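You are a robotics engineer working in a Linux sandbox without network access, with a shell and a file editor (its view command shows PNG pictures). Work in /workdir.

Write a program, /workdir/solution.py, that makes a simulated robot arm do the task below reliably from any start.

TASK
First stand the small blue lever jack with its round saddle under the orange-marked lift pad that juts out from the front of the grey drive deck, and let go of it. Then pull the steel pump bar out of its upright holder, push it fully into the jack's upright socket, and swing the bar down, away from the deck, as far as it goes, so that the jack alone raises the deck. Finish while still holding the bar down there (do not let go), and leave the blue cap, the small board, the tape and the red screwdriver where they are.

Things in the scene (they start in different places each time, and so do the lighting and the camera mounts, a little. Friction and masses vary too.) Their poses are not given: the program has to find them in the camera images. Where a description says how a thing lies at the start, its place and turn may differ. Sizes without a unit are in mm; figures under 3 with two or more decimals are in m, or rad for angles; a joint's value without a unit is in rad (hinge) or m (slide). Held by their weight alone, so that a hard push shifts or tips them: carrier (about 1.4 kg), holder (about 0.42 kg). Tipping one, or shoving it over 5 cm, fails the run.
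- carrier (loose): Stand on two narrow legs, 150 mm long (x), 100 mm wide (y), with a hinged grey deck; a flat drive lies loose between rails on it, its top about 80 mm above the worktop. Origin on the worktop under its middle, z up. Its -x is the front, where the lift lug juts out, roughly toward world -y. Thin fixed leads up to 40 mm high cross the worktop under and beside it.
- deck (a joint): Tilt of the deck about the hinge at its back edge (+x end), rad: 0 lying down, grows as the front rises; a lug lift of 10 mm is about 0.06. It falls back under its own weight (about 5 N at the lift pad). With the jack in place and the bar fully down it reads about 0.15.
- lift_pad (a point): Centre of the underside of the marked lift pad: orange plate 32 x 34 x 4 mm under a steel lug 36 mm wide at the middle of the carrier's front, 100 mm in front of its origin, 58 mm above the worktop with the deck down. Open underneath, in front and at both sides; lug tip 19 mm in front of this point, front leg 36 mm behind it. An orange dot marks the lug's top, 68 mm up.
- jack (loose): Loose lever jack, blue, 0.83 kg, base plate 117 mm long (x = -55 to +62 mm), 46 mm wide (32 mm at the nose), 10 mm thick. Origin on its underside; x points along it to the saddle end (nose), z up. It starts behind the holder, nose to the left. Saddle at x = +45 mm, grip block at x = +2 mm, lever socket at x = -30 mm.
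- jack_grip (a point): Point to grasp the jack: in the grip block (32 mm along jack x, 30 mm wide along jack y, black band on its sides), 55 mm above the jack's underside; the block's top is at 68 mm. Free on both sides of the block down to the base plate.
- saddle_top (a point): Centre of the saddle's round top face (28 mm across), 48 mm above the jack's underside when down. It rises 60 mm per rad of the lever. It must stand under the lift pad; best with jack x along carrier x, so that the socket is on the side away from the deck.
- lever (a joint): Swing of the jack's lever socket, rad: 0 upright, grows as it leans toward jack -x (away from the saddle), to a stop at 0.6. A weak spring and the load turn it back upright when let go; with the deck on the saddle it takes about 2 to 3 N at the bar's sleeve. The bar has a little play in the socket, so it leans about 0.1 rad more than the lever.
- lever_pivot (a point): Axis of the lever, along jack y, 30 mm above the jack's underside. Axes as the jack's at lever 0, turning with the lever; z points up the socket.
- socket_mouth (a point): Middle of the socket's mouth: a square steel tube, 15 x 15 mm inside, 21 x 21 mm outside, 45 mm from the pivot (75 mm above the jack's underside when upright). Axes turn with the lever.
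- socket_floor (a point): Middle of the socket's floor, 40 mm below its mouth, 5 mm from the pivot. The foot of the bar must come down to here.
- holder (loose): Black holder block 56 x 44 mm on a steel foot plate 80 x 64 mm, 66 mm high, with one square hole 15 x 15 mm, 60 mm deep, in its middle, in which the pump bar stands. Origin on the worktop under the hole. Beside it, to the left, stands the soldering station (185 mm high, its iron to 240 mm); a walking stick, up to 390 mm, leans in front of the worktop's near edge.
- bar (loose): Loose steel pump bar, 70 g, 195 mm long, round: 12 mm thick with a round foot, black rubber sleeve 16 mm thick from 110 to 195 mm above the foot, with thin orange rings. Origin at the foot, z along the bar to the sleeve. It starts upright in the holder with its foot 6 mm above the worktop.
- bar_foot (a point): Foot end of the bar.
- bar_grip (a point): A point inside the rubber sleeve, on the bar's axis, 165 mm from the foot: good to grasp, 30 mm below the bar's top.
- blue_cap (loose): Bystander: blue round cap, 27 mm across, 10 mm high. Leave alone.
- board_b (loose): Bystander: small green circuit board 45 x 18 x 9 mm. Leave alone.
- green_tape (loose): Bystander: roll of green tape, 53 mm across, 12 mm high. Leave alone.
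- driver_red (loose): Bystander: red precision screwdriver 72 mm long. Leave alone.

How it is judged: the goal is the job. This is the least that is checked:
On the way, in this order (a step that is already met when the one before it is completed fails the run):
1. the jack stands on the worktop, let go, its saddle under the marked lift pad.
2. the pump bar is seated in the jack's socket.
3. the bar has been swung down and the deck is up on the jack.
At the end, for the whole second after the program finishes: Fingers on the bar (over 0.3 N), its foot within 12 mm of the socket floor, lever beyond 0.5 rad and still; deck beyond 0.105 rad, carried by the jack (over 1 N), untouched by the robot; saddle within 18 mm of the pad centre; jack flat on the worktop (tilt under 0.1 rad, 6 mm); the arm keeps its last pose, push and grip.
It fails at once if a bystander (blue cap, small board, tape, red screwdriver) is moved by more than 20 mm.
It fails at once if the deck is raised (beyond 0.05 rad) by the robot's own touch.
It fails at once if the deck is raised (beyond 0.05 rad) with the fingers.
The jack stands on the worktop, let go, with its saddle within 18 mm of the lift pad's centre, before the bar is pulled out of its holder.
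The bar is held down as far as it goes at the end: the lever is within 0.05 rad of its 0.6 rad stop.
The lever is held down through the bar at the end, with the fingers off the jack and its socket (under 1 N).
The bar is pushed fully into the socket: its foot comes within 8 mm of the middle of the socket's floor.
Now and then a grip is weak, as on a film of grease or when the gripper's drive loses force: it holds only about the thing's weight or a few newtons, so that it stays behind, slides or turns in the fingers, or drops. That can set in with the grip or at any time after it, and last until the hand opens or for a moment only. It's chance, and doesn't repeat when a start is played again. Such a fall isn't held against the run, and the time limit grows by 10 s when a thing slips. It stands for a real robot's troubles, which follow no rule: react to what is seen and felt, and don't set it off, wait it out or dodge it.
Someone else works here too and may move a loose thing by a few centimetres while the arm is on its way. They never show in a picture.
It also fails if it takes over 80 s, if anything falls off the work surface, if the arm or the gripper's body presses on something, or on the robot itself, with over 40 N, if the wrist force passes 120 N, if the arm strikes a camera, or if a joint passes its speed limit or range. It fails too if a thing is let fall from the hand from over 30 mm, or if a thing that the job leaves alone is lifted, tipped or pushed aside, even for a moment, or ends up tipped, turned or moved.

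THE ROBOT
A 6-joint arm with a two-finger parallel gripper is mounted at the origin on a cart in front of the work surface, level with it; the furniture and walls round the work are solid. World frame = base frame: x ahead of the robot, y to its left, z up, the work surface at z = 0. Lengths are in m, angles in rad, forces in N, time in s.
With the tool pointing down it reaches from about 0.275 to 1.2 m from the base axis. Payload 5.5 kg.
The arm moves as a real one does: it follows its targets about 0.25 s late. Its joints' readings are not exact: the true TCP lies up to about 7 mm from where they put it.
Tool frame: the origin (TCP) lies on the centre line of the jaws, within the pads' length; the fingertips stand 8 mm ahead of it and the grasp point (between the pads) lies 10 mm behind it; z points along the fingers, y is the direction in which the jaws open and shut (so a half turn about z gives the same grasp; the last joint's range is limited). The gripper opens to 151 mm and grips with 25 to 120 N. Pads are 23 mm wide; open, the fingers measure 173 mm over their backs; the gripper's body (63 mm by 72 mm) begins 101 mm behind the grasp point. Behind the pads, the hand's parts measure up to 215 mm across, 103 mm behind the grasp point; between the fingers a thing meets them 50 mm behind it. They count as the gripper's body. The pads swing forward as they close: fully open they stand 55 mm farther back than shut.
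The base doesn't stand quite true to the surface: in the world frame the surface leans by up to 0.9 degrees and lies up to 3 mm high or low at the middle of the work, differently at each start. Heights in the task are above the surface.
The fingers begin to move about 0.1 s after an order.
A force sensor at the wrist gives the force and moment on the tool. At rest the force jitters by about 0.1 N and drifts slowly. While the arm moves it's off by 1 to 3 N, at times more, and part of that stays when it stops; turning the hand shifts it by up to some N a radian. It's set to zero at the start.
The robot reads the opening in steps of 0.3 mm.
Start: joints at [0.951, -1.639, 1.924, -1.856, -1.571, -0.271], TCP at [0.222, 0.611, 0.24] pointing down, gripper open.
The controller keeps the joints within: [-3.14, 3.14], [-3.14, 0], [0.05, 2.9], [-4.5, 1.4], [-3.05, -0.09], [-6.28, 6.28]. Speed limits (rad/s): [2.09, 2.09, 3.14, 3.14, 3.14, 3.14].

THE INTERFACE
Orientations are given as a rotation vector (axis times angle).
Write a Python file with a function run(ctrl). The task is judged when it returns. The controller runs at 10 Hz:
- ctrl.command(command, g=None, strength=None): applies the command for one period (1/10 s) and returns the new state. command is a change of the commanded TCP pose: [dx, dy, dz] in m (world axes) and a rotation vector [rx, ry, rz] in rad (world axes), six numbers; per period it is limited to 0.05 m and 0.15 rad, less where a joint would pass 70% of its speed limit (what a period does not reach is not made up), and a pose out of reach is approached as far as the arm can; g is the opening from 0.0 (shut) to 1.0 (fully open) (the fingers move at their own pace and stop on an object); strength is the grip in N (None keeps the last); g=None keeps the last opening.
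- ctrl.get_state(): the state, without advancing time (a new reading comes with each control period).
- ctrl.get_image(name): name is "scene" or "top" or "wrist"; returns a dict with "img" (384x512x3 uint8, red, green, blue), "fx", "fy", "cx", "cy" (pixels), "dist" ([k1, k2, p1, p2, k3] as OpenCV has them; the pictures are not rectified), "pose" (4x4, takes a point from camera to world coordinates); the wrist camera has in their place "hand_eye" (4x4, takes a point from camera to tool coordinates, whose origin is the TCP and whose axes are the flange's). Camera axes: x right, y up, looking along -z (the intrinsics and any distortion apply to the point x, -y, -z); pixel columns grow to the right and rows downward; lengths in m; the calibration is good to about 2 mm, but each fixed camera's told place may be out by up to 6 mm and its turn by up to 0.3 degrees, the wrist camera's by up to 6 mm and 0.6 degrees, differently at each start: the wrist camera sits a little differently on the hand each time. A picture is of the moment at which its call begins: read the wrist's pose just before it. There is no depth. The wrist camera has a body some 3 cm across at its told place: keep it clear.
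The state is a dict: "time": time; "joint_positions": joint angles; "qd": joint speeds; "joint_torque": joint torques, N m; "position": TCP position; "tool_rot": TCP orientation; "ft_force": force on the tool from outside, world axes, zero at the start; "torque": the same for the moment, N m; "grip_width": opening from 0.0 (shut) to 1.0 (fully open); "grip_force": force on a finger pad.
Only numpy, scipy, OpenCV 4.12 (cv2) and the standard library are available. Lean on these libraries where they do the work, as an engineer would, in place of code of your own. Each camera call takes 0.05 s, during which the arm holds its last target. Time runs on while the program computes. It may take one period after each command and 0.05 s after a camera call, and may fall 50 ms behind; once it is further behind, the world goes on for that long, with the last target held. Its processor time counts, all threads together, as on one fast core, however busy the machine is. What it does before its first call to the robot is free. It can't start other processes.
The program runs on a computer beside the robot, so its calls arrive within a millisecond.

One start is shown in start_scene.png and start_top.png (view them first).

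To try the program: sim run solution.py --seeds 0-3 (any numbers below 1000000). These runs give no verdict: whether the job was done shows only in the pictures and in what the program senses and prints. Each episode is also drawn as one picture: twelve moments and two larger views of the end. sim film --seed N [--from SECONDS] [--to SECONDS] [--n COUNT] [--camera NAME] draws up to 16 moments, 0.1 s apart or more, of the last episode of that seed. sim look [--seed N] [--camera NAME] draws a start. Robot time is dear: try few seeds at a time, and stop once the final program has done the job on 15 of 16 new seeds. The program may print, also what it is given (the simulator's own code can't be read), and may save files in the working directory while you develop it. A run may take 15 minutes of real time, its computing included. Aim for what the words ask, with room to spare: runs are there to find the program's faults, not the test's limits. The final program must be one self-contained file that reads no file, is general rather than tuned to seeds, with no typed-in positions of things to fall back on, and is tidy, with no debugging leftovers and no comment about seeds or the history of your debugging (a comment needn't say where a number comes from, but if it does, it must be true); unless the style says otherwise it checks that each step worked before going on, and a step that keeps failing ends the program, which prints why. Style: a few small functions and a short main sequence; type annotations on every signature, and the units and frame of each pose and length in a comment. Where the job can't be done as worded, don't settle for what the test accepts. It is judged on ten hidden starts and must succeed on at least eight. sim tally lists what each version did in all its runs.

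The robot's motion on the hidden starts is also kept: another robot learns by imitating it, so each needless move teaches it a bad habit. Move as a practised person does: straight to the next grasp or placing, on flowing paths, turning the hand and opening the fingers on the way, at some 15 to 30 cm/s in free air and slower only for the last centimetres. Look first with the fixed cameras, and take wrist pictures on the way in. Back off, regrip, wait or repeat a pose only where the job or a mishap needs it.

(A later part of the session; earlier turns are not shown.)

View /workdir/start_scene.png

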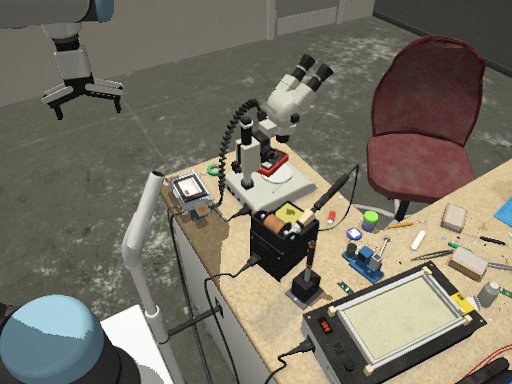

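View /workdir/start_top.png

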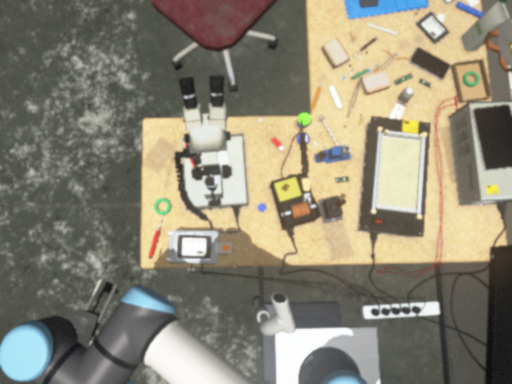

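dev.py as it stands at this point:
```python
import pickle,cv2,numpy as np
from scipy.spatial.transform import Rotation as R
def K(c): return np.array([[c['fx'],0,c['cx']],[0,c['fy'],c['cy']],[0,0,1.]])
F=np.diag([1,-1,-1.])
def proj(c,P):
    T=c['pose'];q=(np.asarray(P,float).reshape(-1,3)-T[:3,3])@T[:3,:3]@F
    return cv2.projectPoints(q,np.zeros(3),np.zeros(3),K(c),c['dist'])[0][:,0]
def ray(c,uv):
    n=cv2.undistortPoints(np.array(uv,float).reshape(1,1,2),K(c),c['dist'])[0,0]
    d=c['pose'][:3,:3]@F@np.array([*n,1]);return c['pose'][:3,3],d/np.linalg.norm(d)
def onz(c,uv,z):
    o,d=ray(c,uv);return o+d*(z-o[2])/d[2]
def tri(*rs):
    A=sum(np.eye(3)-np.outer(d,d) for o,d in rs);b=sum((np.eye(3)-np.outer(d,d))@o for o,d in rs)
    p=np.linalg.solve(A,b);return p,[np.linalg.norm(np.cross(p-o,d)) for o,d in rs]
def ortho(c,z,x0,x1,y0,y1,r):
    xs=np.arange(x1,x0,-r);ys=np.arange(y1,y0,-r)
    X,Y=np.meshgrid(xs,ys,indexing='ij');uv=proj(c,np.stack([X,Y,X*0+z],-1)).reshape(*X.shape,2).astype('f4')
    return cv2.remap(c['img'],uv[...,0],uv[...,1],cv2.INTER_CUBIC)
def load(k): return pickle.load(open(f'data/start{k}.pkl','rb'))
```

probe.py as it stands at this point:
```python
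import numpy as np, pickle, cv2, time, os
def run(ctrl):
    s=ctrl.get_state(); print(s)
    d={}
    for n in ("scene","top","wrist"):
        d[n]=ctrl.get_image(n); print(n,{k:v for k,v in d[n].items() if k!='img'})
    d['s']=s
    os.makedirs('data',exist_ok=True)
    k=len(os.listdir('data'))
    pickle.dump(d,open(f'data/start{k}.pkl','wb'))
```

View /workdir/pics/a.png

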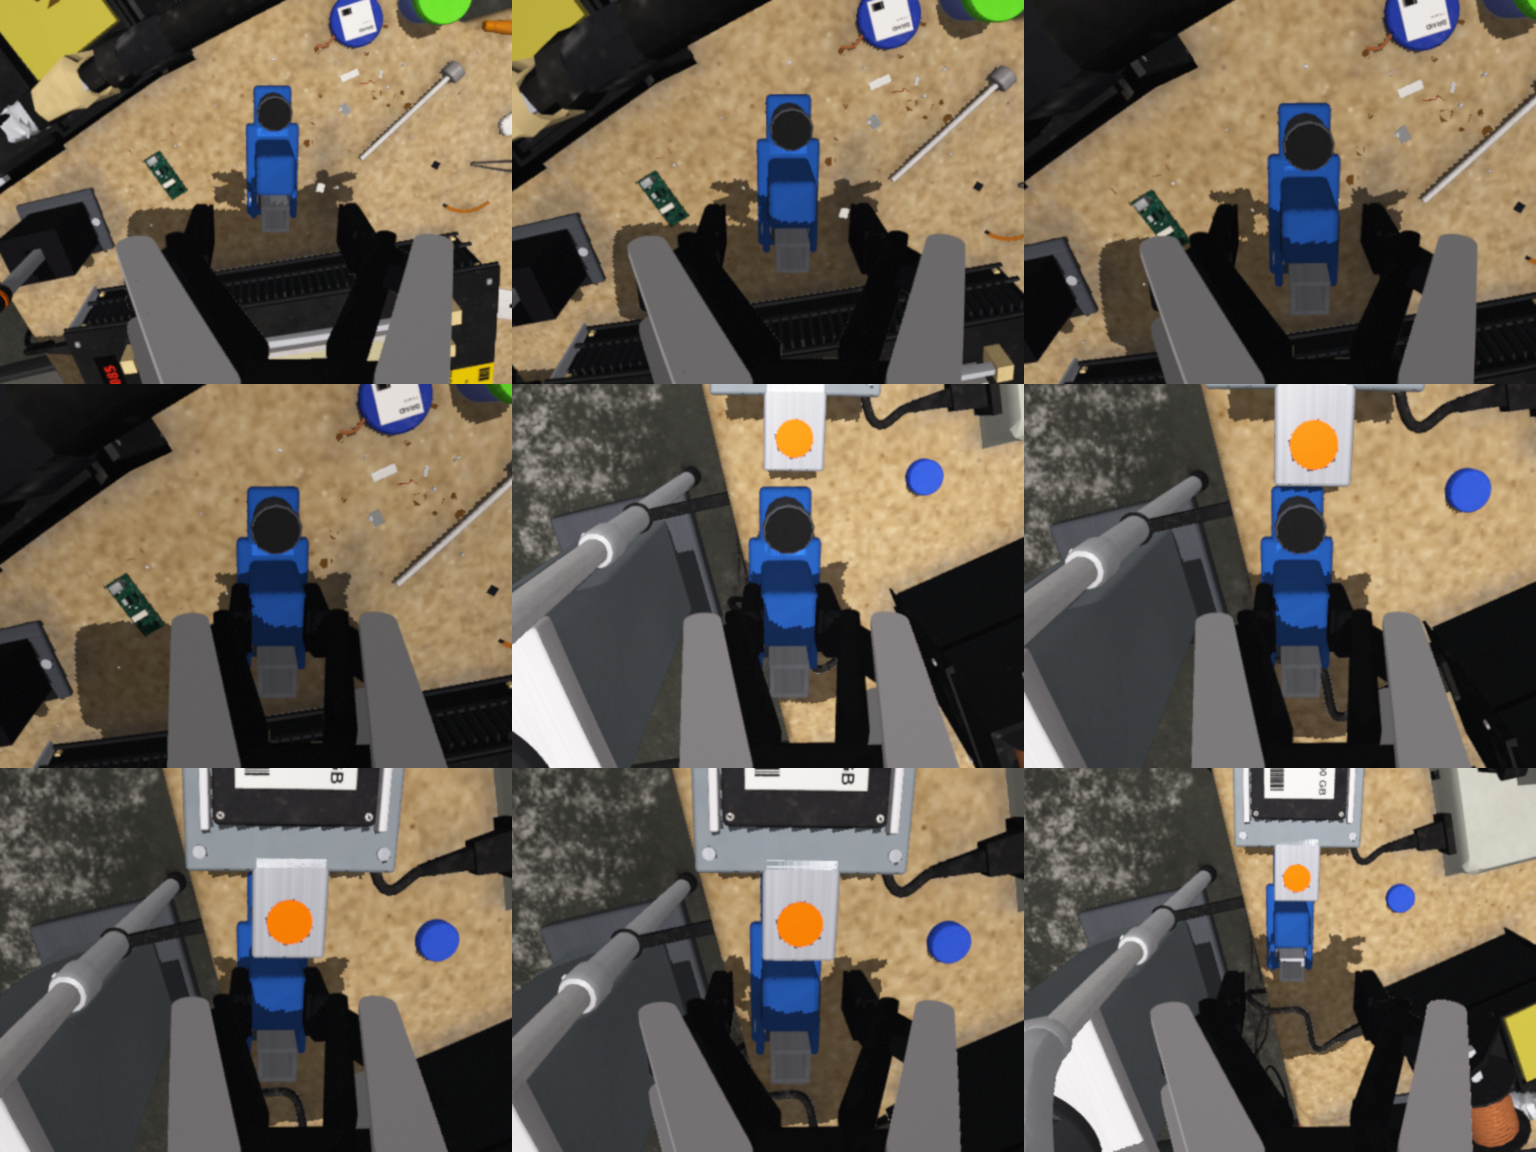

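```bash
cd /workdir; cat >> dev.py <<'E'
def wcam(e):
    c=dict(e['wrist']);T=np.eye(4);T[:3,:3]=R.from_rotvec(e['s']['tool_rot']).as_matrix();T[:3,3]=e['s']['position'];c['pose']=T@c['hand_eye'];return c
def sheet(im,n,f='pics/a.png'):
    im=list(im);im+=[im[0]*0]*(-len(im)%n)
    cv2.imwrite(f,np.vstack([np.hstack(im[i:i+n]) for i in range(0,len(im),n)])[:,:,::-1])
np.set_printoptions(precision=4,suppress=True,linewidth=200)
E
python3 - <<'E'
from dev import *
L=pickle.load(open('data/ex0.pkl','rb'))
for e in L[-5:]:print(e['s']['joint_positions'],e['s']['joint_torque'])
W=[e for e in L if 'wrist' in e]
ims=[]
for t in (2.4,2.75,3.1,3.45,3.8,4.5,24.4,25.1,25.8):
    e=min(W,key=lambda e:abs(e['s']['time']-t));ims.append(e['wrist']['img'])
sheet(ims,3)
d=load(0);ims=[]
cams=[d['top'],d['scene']]+[wcam(min(W,key=lambda e:abs(e['s']['time']-t))) for t in (2.75,3.1,25.1,25.8)]
for z in (0.003,0.03):
  for c in cams:
    o=ortho(c,z,.32,.52,.05,.25,.0008).copy()
    for v in np.arange(0,.2,.05):
        k=int(round(v/.0008+(.02/.0008)));cv2.line(o,(0,k),(250,k),(0,255,255),1);k=int(round(v/.0008));cv2.line(o,(k,0),(k,250),(0,255,255),1)
    ims.append(o)
sheet(ims,6,'pics/b.png')
E
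```

View /workdir/pics/a.png

View /workdir/pics/b.png

```text
[-0.2991 -2.0677  2.1618 -1.665  -1.5708 -0.4594] [ -1.0481  -0.566  -48.6402  -4.5836  -0.0696   0.0132]
[-0.3219 -2.0648  2.1619 -1.668  -1.5708 -0.424 ] [ -0.5283  -0.9173 -48.5988  -4.5608  -0.0042  -0.1136]
[-0.3543 -2.0594  2.1623 -1.6737 -1.5708 -0.3764] [  0.4325  -1.9038 -48.5759  -4.5638  -0.0128  -0.1846]
[-0.3737 -2.0555  2.1628 -1.6782 -1.5708 -0.3501] [ -0.7222  -1.481  -48.4505  -4.5917  -0.0622  -0.1071]
[-0.3937 -2.0507  2.1637 -1.684  -1.5708 -0.3256] [ -0.2629  -2.0419 -48.3395  -4.5892  -0.0126  -0.2294]
```

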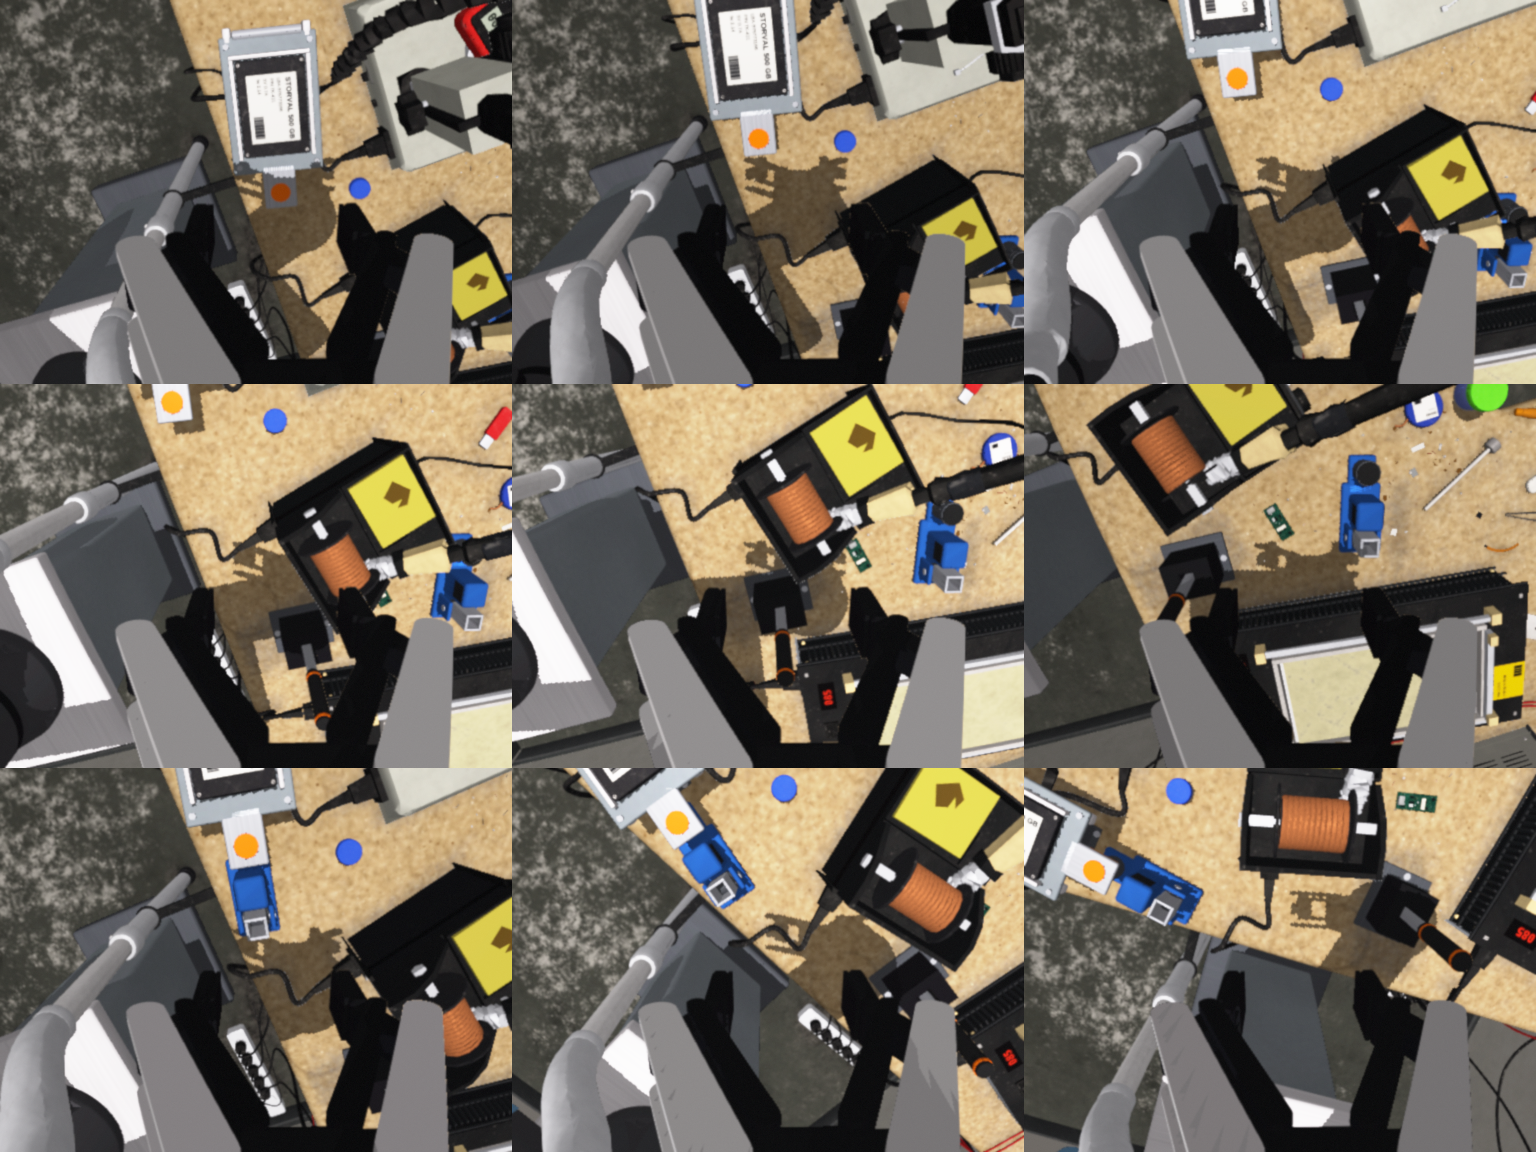

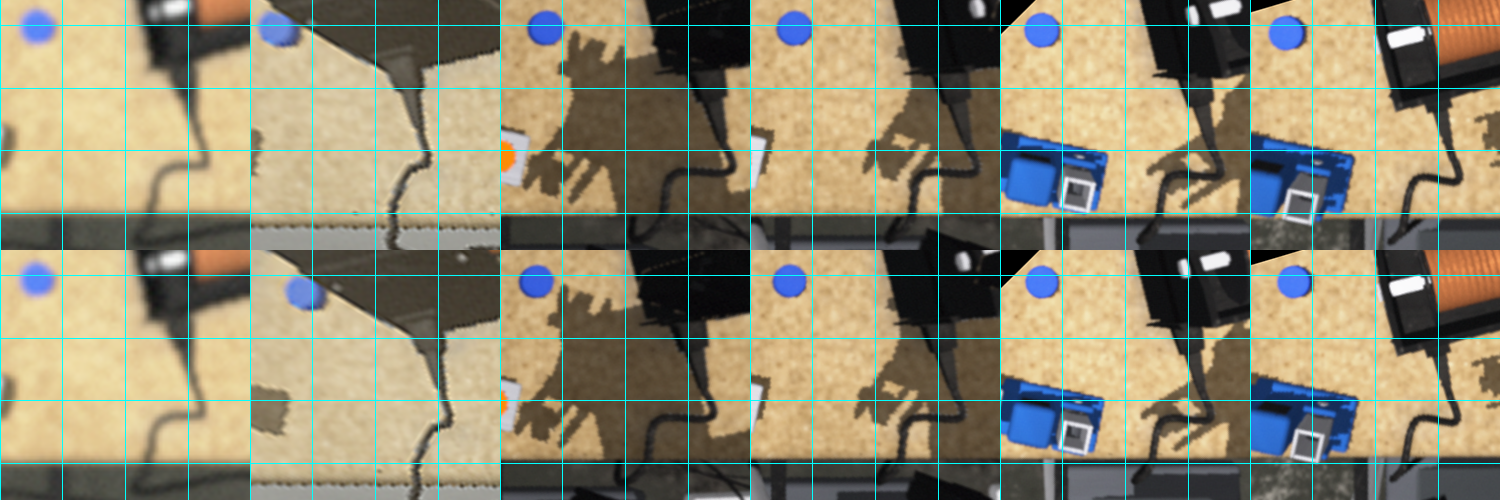

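```bash
cd /workdir; python3 - <<'E'
from dev import *
L=pickle.load(open('data/ex0.pkl','rb'))
W=[e for e in L if 'wrist' in e]
def at(t):return min(W,key=lambda e:abs(e['s']['time']-t))['wrist']['img']
def crop(i,x,y,w=130,k=4):return cv2.resize(i[y:y+w,x:x+w],(520,520),interpolation=cv2.INTER_CUBIC)
sheet([crop(at(6.15),200,80,160),crop(at(9.25),170,95,230),crop(at(4.5),280,60),crop(at(3.8),370,100),crop(at(25.8),50,60),crop(at(25.1),140,30),crop(at(25.8),330,90),crop(at(3.8),200,180),crop(at(23.35),200,65,160)],3)
sheet([load(k)['wrist']['img'] for k in range(8)],3,'pics/b.png')
E
```

View /workdir/pics/a.png

View /workdir/pics/b.png

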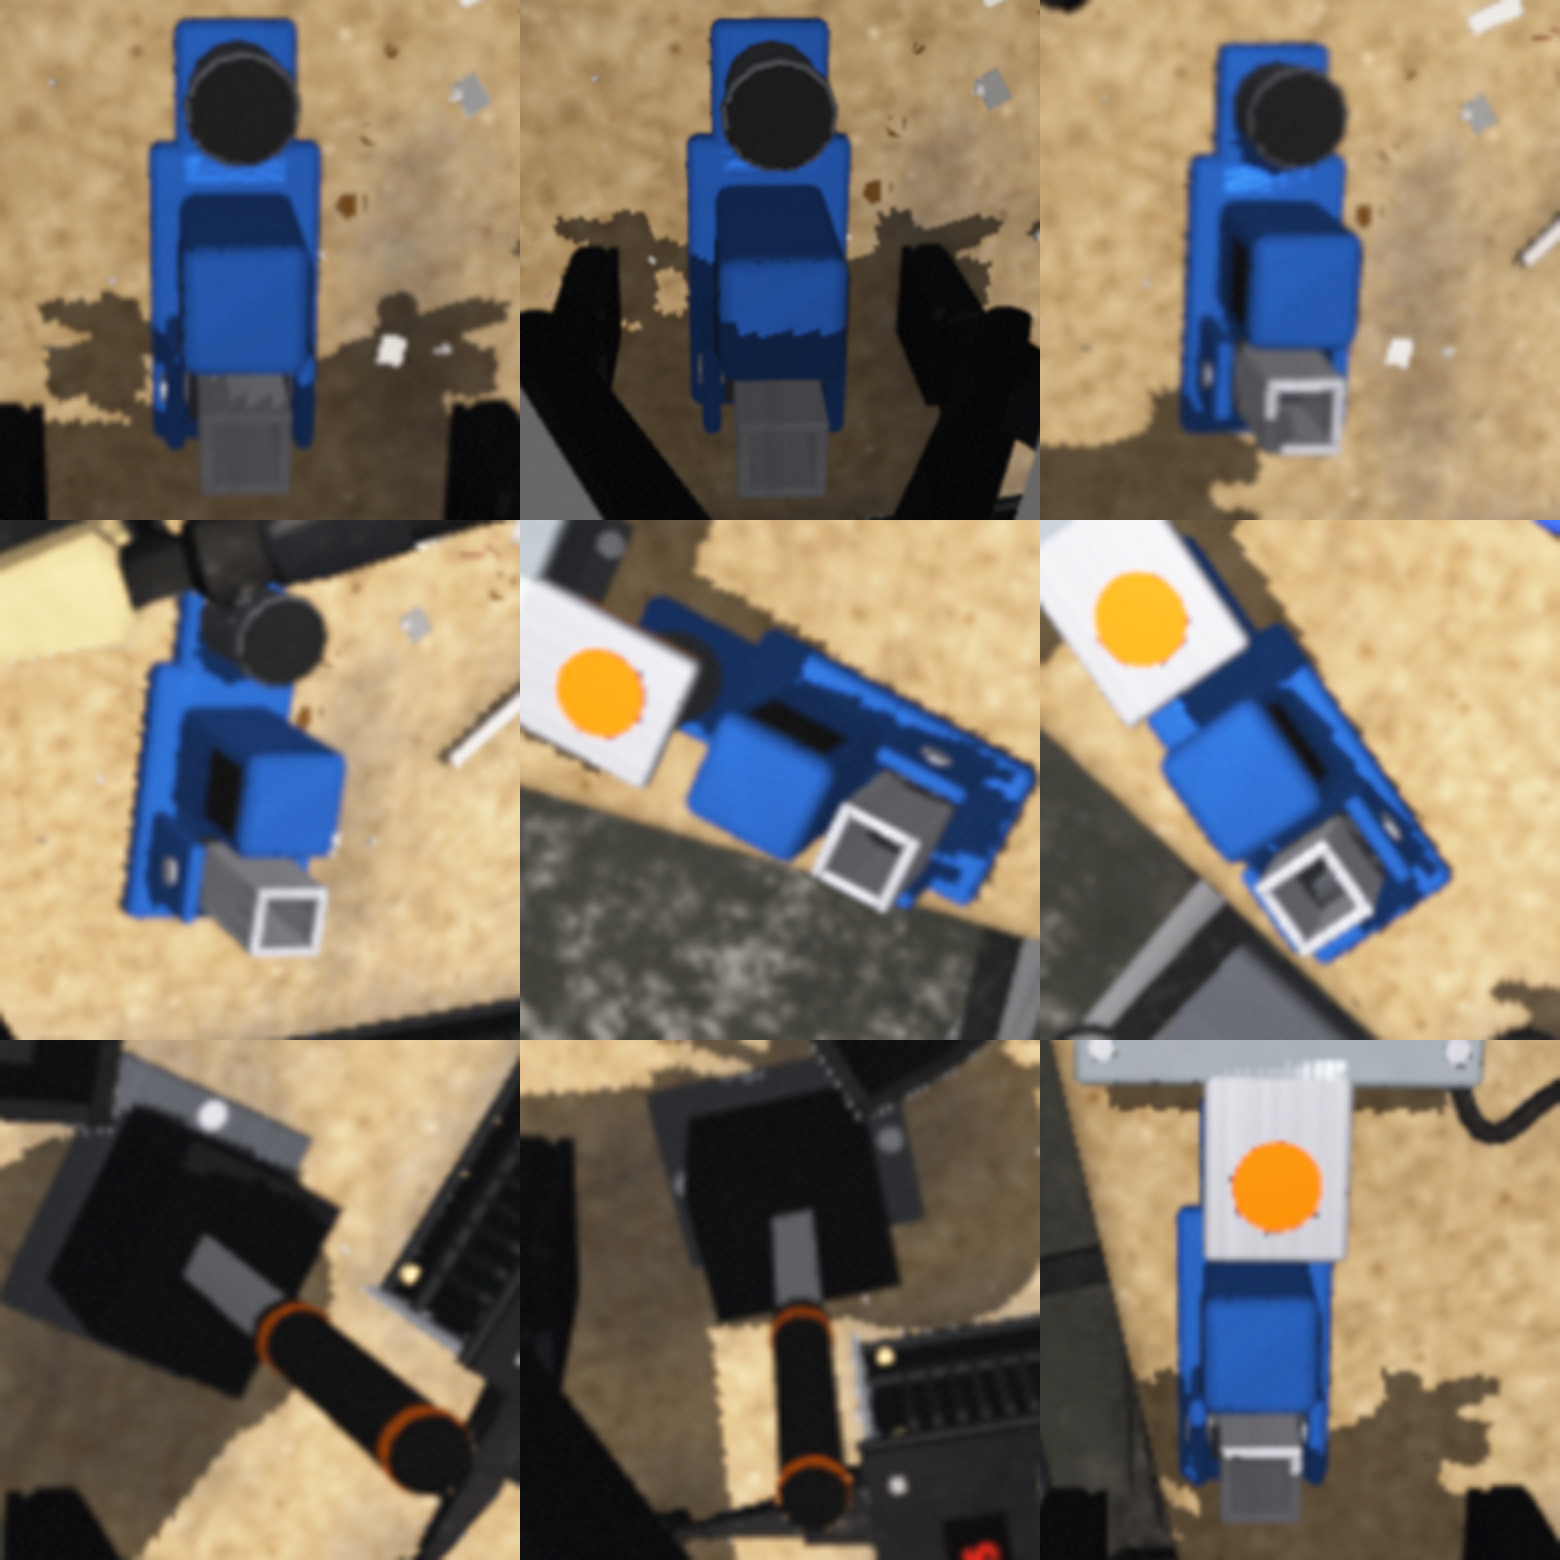

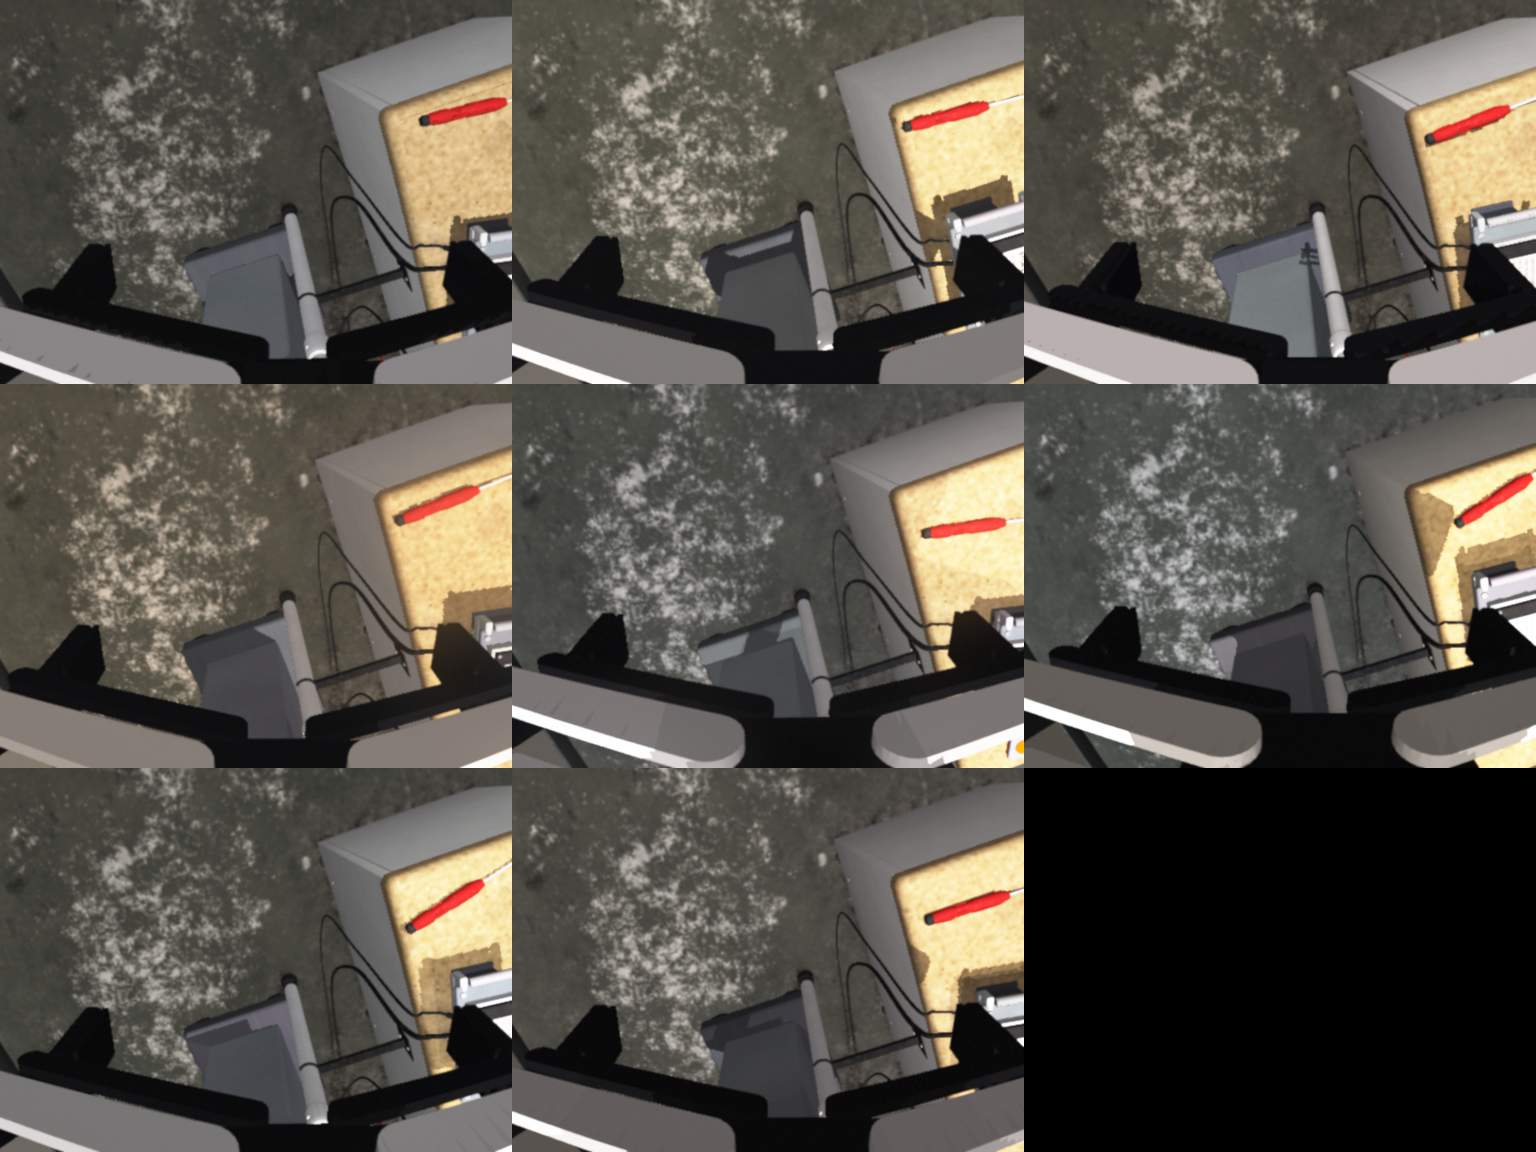

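```bash
cd /workdir; sed -i 's/; print(s)//; s/; print(n,.*//' probe.py; sim run probe.py --seeds 8-31 | tail -1; python3 - <<'E'
from dev import *
i=load(4)['wrist']['img'][200:]
i=(255*(i/255.)**.6).astype('u1')
o=cv2.resize(i,None,fx=3.5,fy=3.5,interpolation=cv2.INTER_CUBIC)
i=load(5)['wrist']['img'][200:]
i=(255*(i/255.)**.6).astype('u1')
sheet([o,cv2.resize(i,None,fx=3.5,fy=3.5,interpolation=cv2.INTER_CUBIC)],1)
sheet([ortho(load(k)['top'],0.03,0.32,0.78,-0.15,0.52,0.002) for k in range(32)],5,'pics/b.png')
E
```

View /workdir/pics/a.png

View /workdir/pics/b.png

```text
24 run
Traceback (most recent call last):
  File "<stdin>", line 8, in <module>
  File "/workdir/dev.py", line 20, in load
    def load(k): return pickle.load(open(f'data/start{k}.pkl','rb'))
                                    ~~~~^^^^^^^^^^^^^^^^^^^^^^^^^^^
FileNotFoundError: [Errno 2] No such file or directory: 'data/start8.pkl'
```

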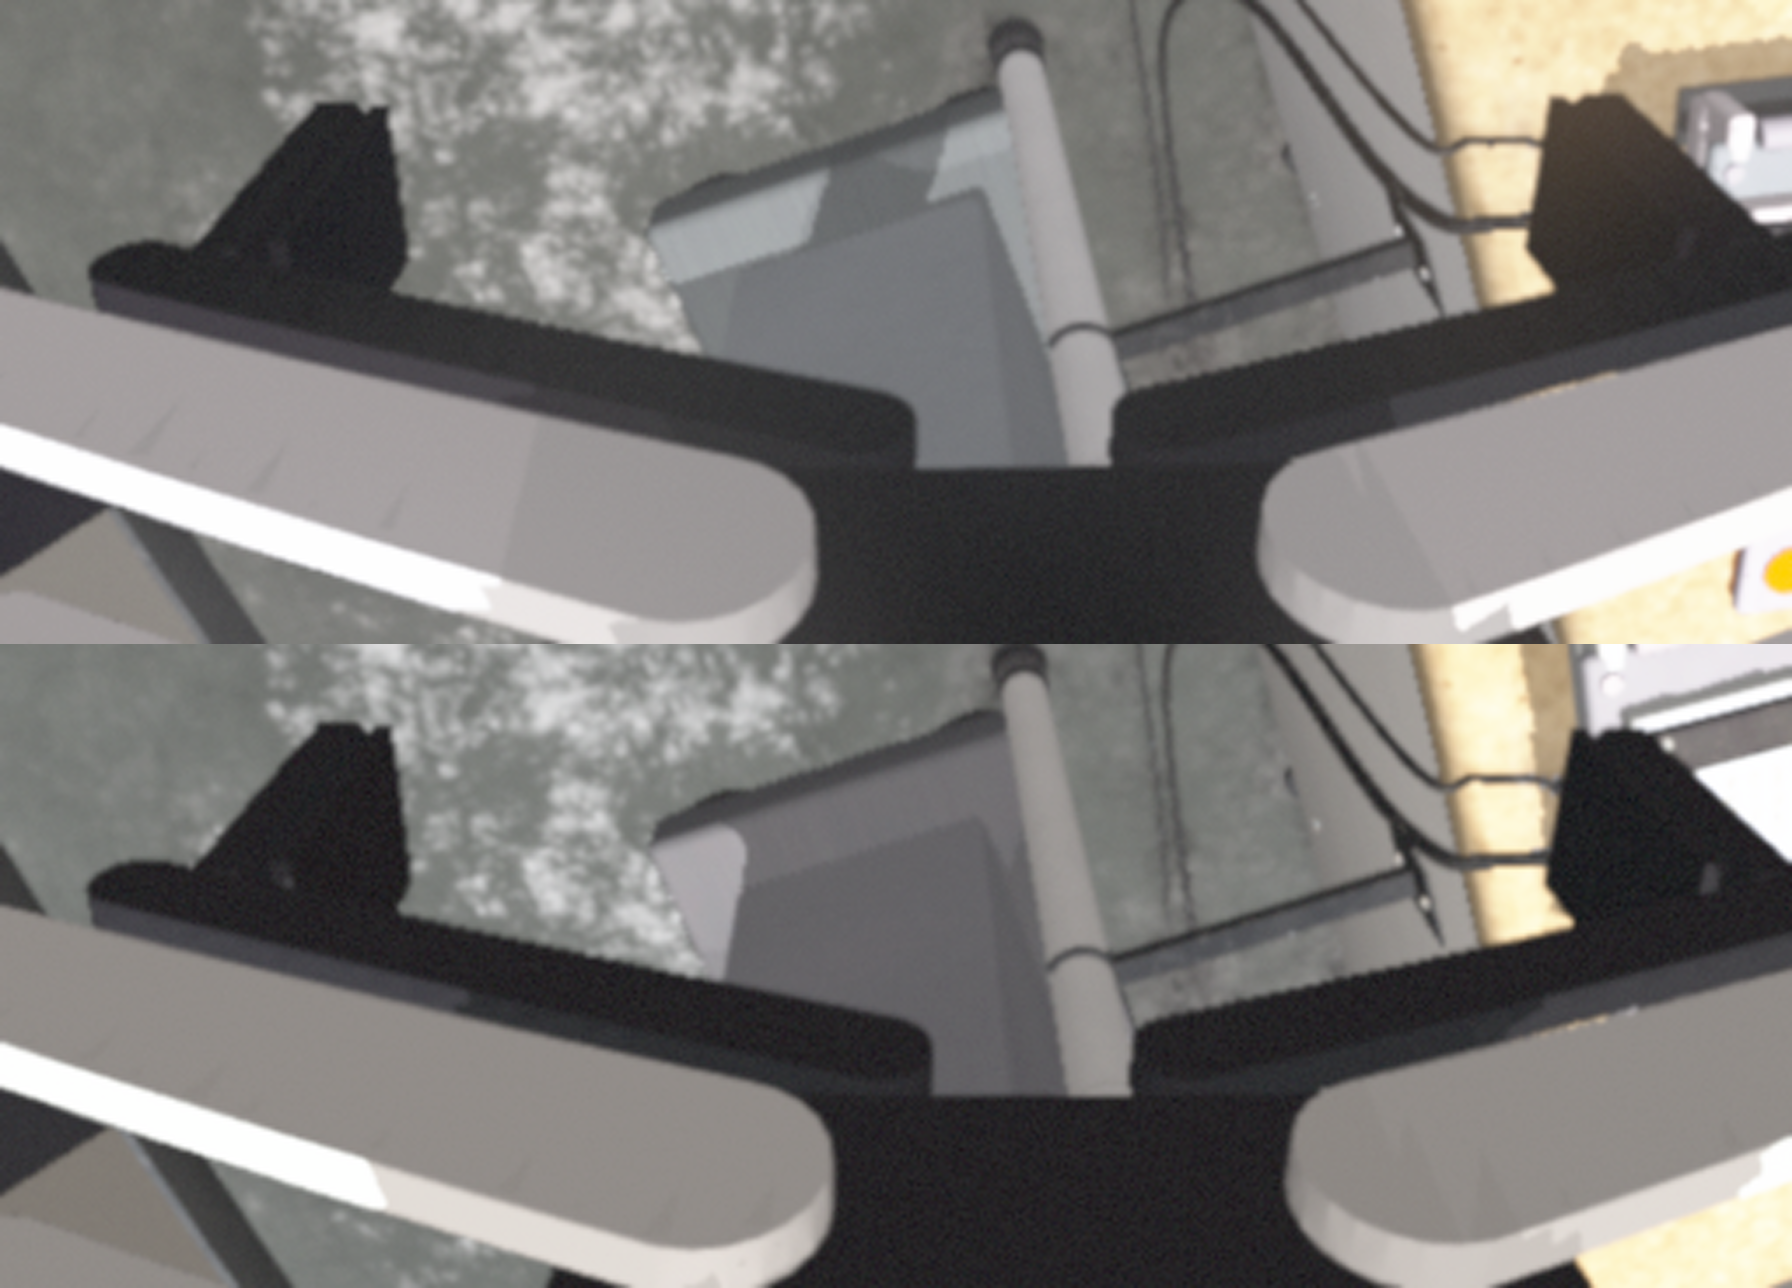

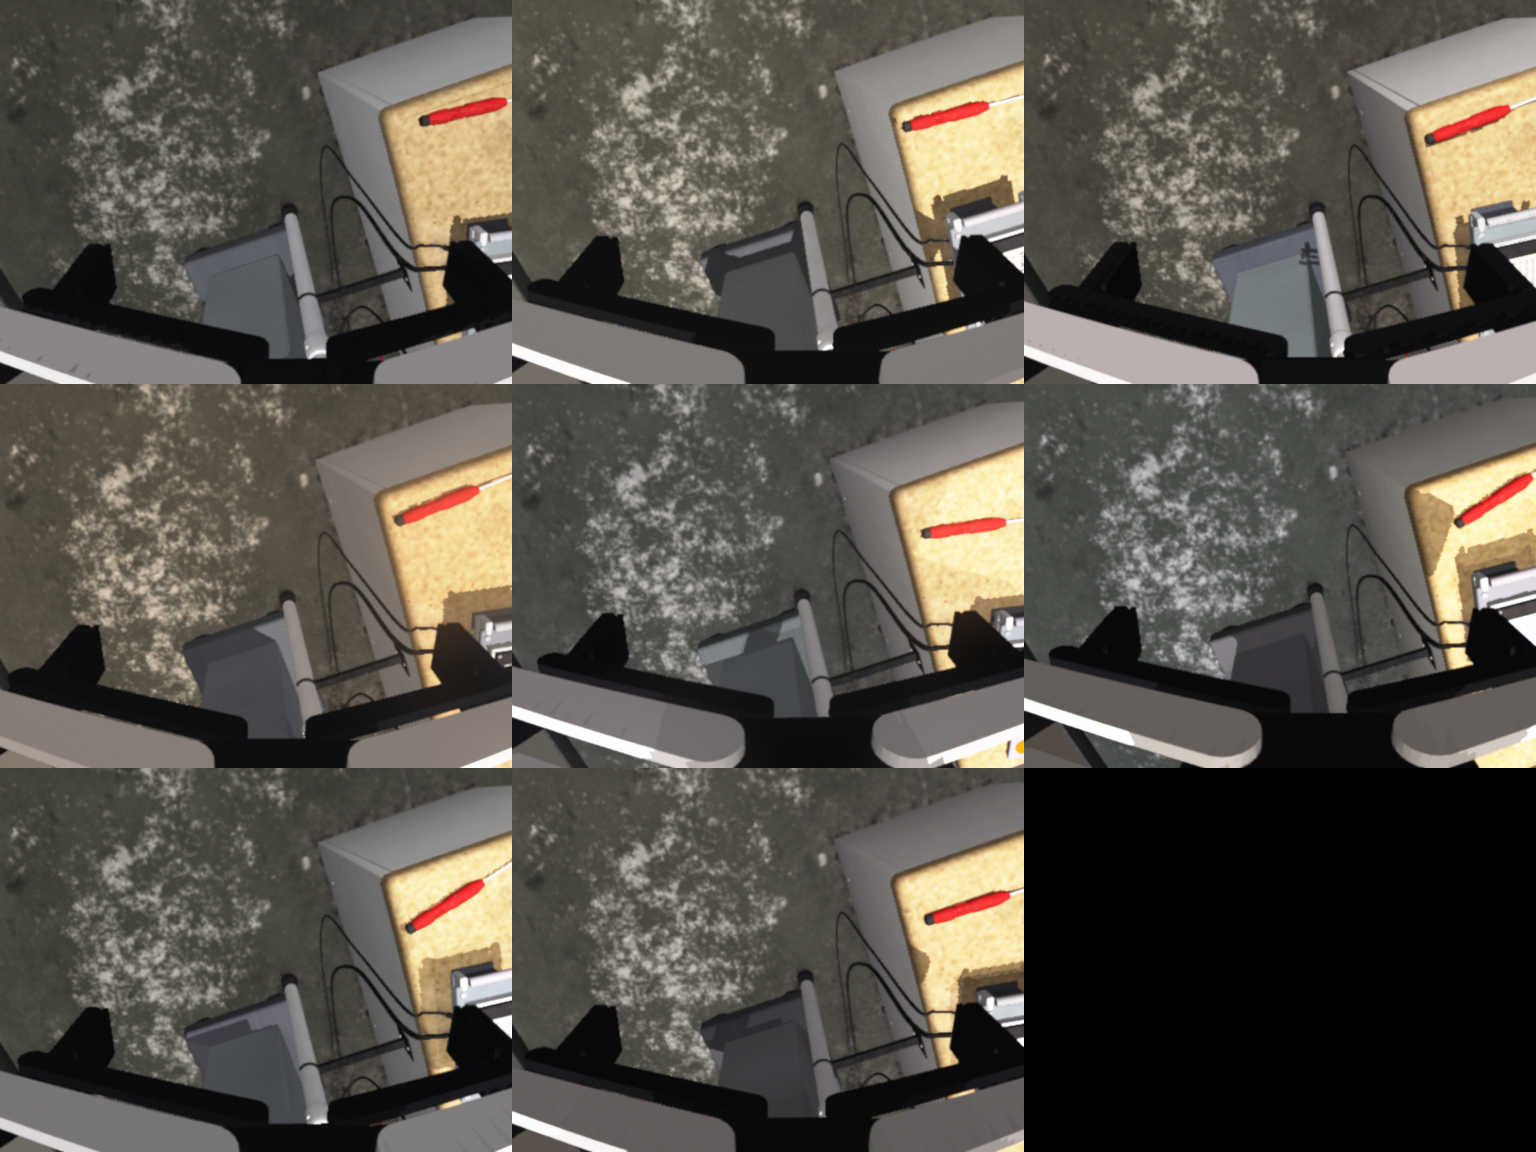

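```bash
cd /workdir; ls data; mv data/start32.pkl data/start8.pkl; python3 - <<'E'
from dev import *
sheet([ortho(load(k)['top'],0.03,0.32,0.78,-0.15,0.52,0.002) for k in range(32)],5,'pics/b.png')
c=dict(load(4)['wrist']);c['pose']=c['hand_eye']
def bp(u,v,x):
    o,d=ray(c,((u+.5)/3.5-.5,(v+.5)/3.5-.5+200));return ((o+d*(x-o[0])/d[0])*1000).round(1)
for n,u,v,x in [('tipL',386,106,.0115),('tipR',1551,98,.0115),('padL',408,255,.0115),('padR',1528,245,.0115),('tipLo',318,104,.0115),('tipRo',1620,96,.0115),('backL',197,247,.0115),('backR',1750,218,.0115),('link',400,293,.006),('link',890,395,.006),('linkR',1550,292,.006),('linkR',1135,395,.006),('body',920,467,.015),('body',1105,465,.015),('grey',100,315,.02),('grey',750,459,.02),('greyR',1320,452,.02),('greyR',1780,332,.02),('end',817,545,.02),('endR',1259,545,.02)]:print(n,bp(u,v,x))
E
```

View /workdir/pics/b.png

```text
ex0.pkl
start0.pkl
start1.pkl
start10.pkl
start11.pkl
start12.pkl
start13.pkl
start14.pkl
start15.pkl
start16.pkl
start17.pkl
start18.pkl
start19.pkl
start2.pkl
start20.pkl
start21.pkl
start22.pkl
start23.pkl
start24.pkl
start25.pkl
start26.pkl
start27.pkl
start28.pkl
start29.pkl
start3.pkl
start30.pkl
start31.pkl
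start32.pkl
start4.pkl
start5.pkl
start6.pkl
start7.pkl
start9.pkl
tipL [ 11.5 -74.6 -42.3]
tipR [ 11.5  78.6 -40. ]
padL [ 11.5 -60.2 -79.4]
padR [ 11.5  60.3 -77.6]
tipLo [ 11.5 -83.8 -41.9]
tipRo [ 11.5  88.4 -39.5]
backL [ 11.5 -84.  -78.4]
backR [ 11.5  88.6 -72.6]
link [  6.  -62.2 -78.2]
link [  6.   -8.8 -95.7]
linkR [  6.   63.3 -78.4]
linkR [  6.   14.9 -95.8]
body [  15.    -6.3 -117.7]
body [  15.     8.7 -117.5]
grey [  20.   -79.9 -104.8]
grey [  20.   -19.4 -123. ]
greyR [  20.    24.4 -122.6]
greyR [  20.    70.2 -107.8]
end [  20.   -13.8 -132.5]
endR [  20.    17.4 -132.8]
```

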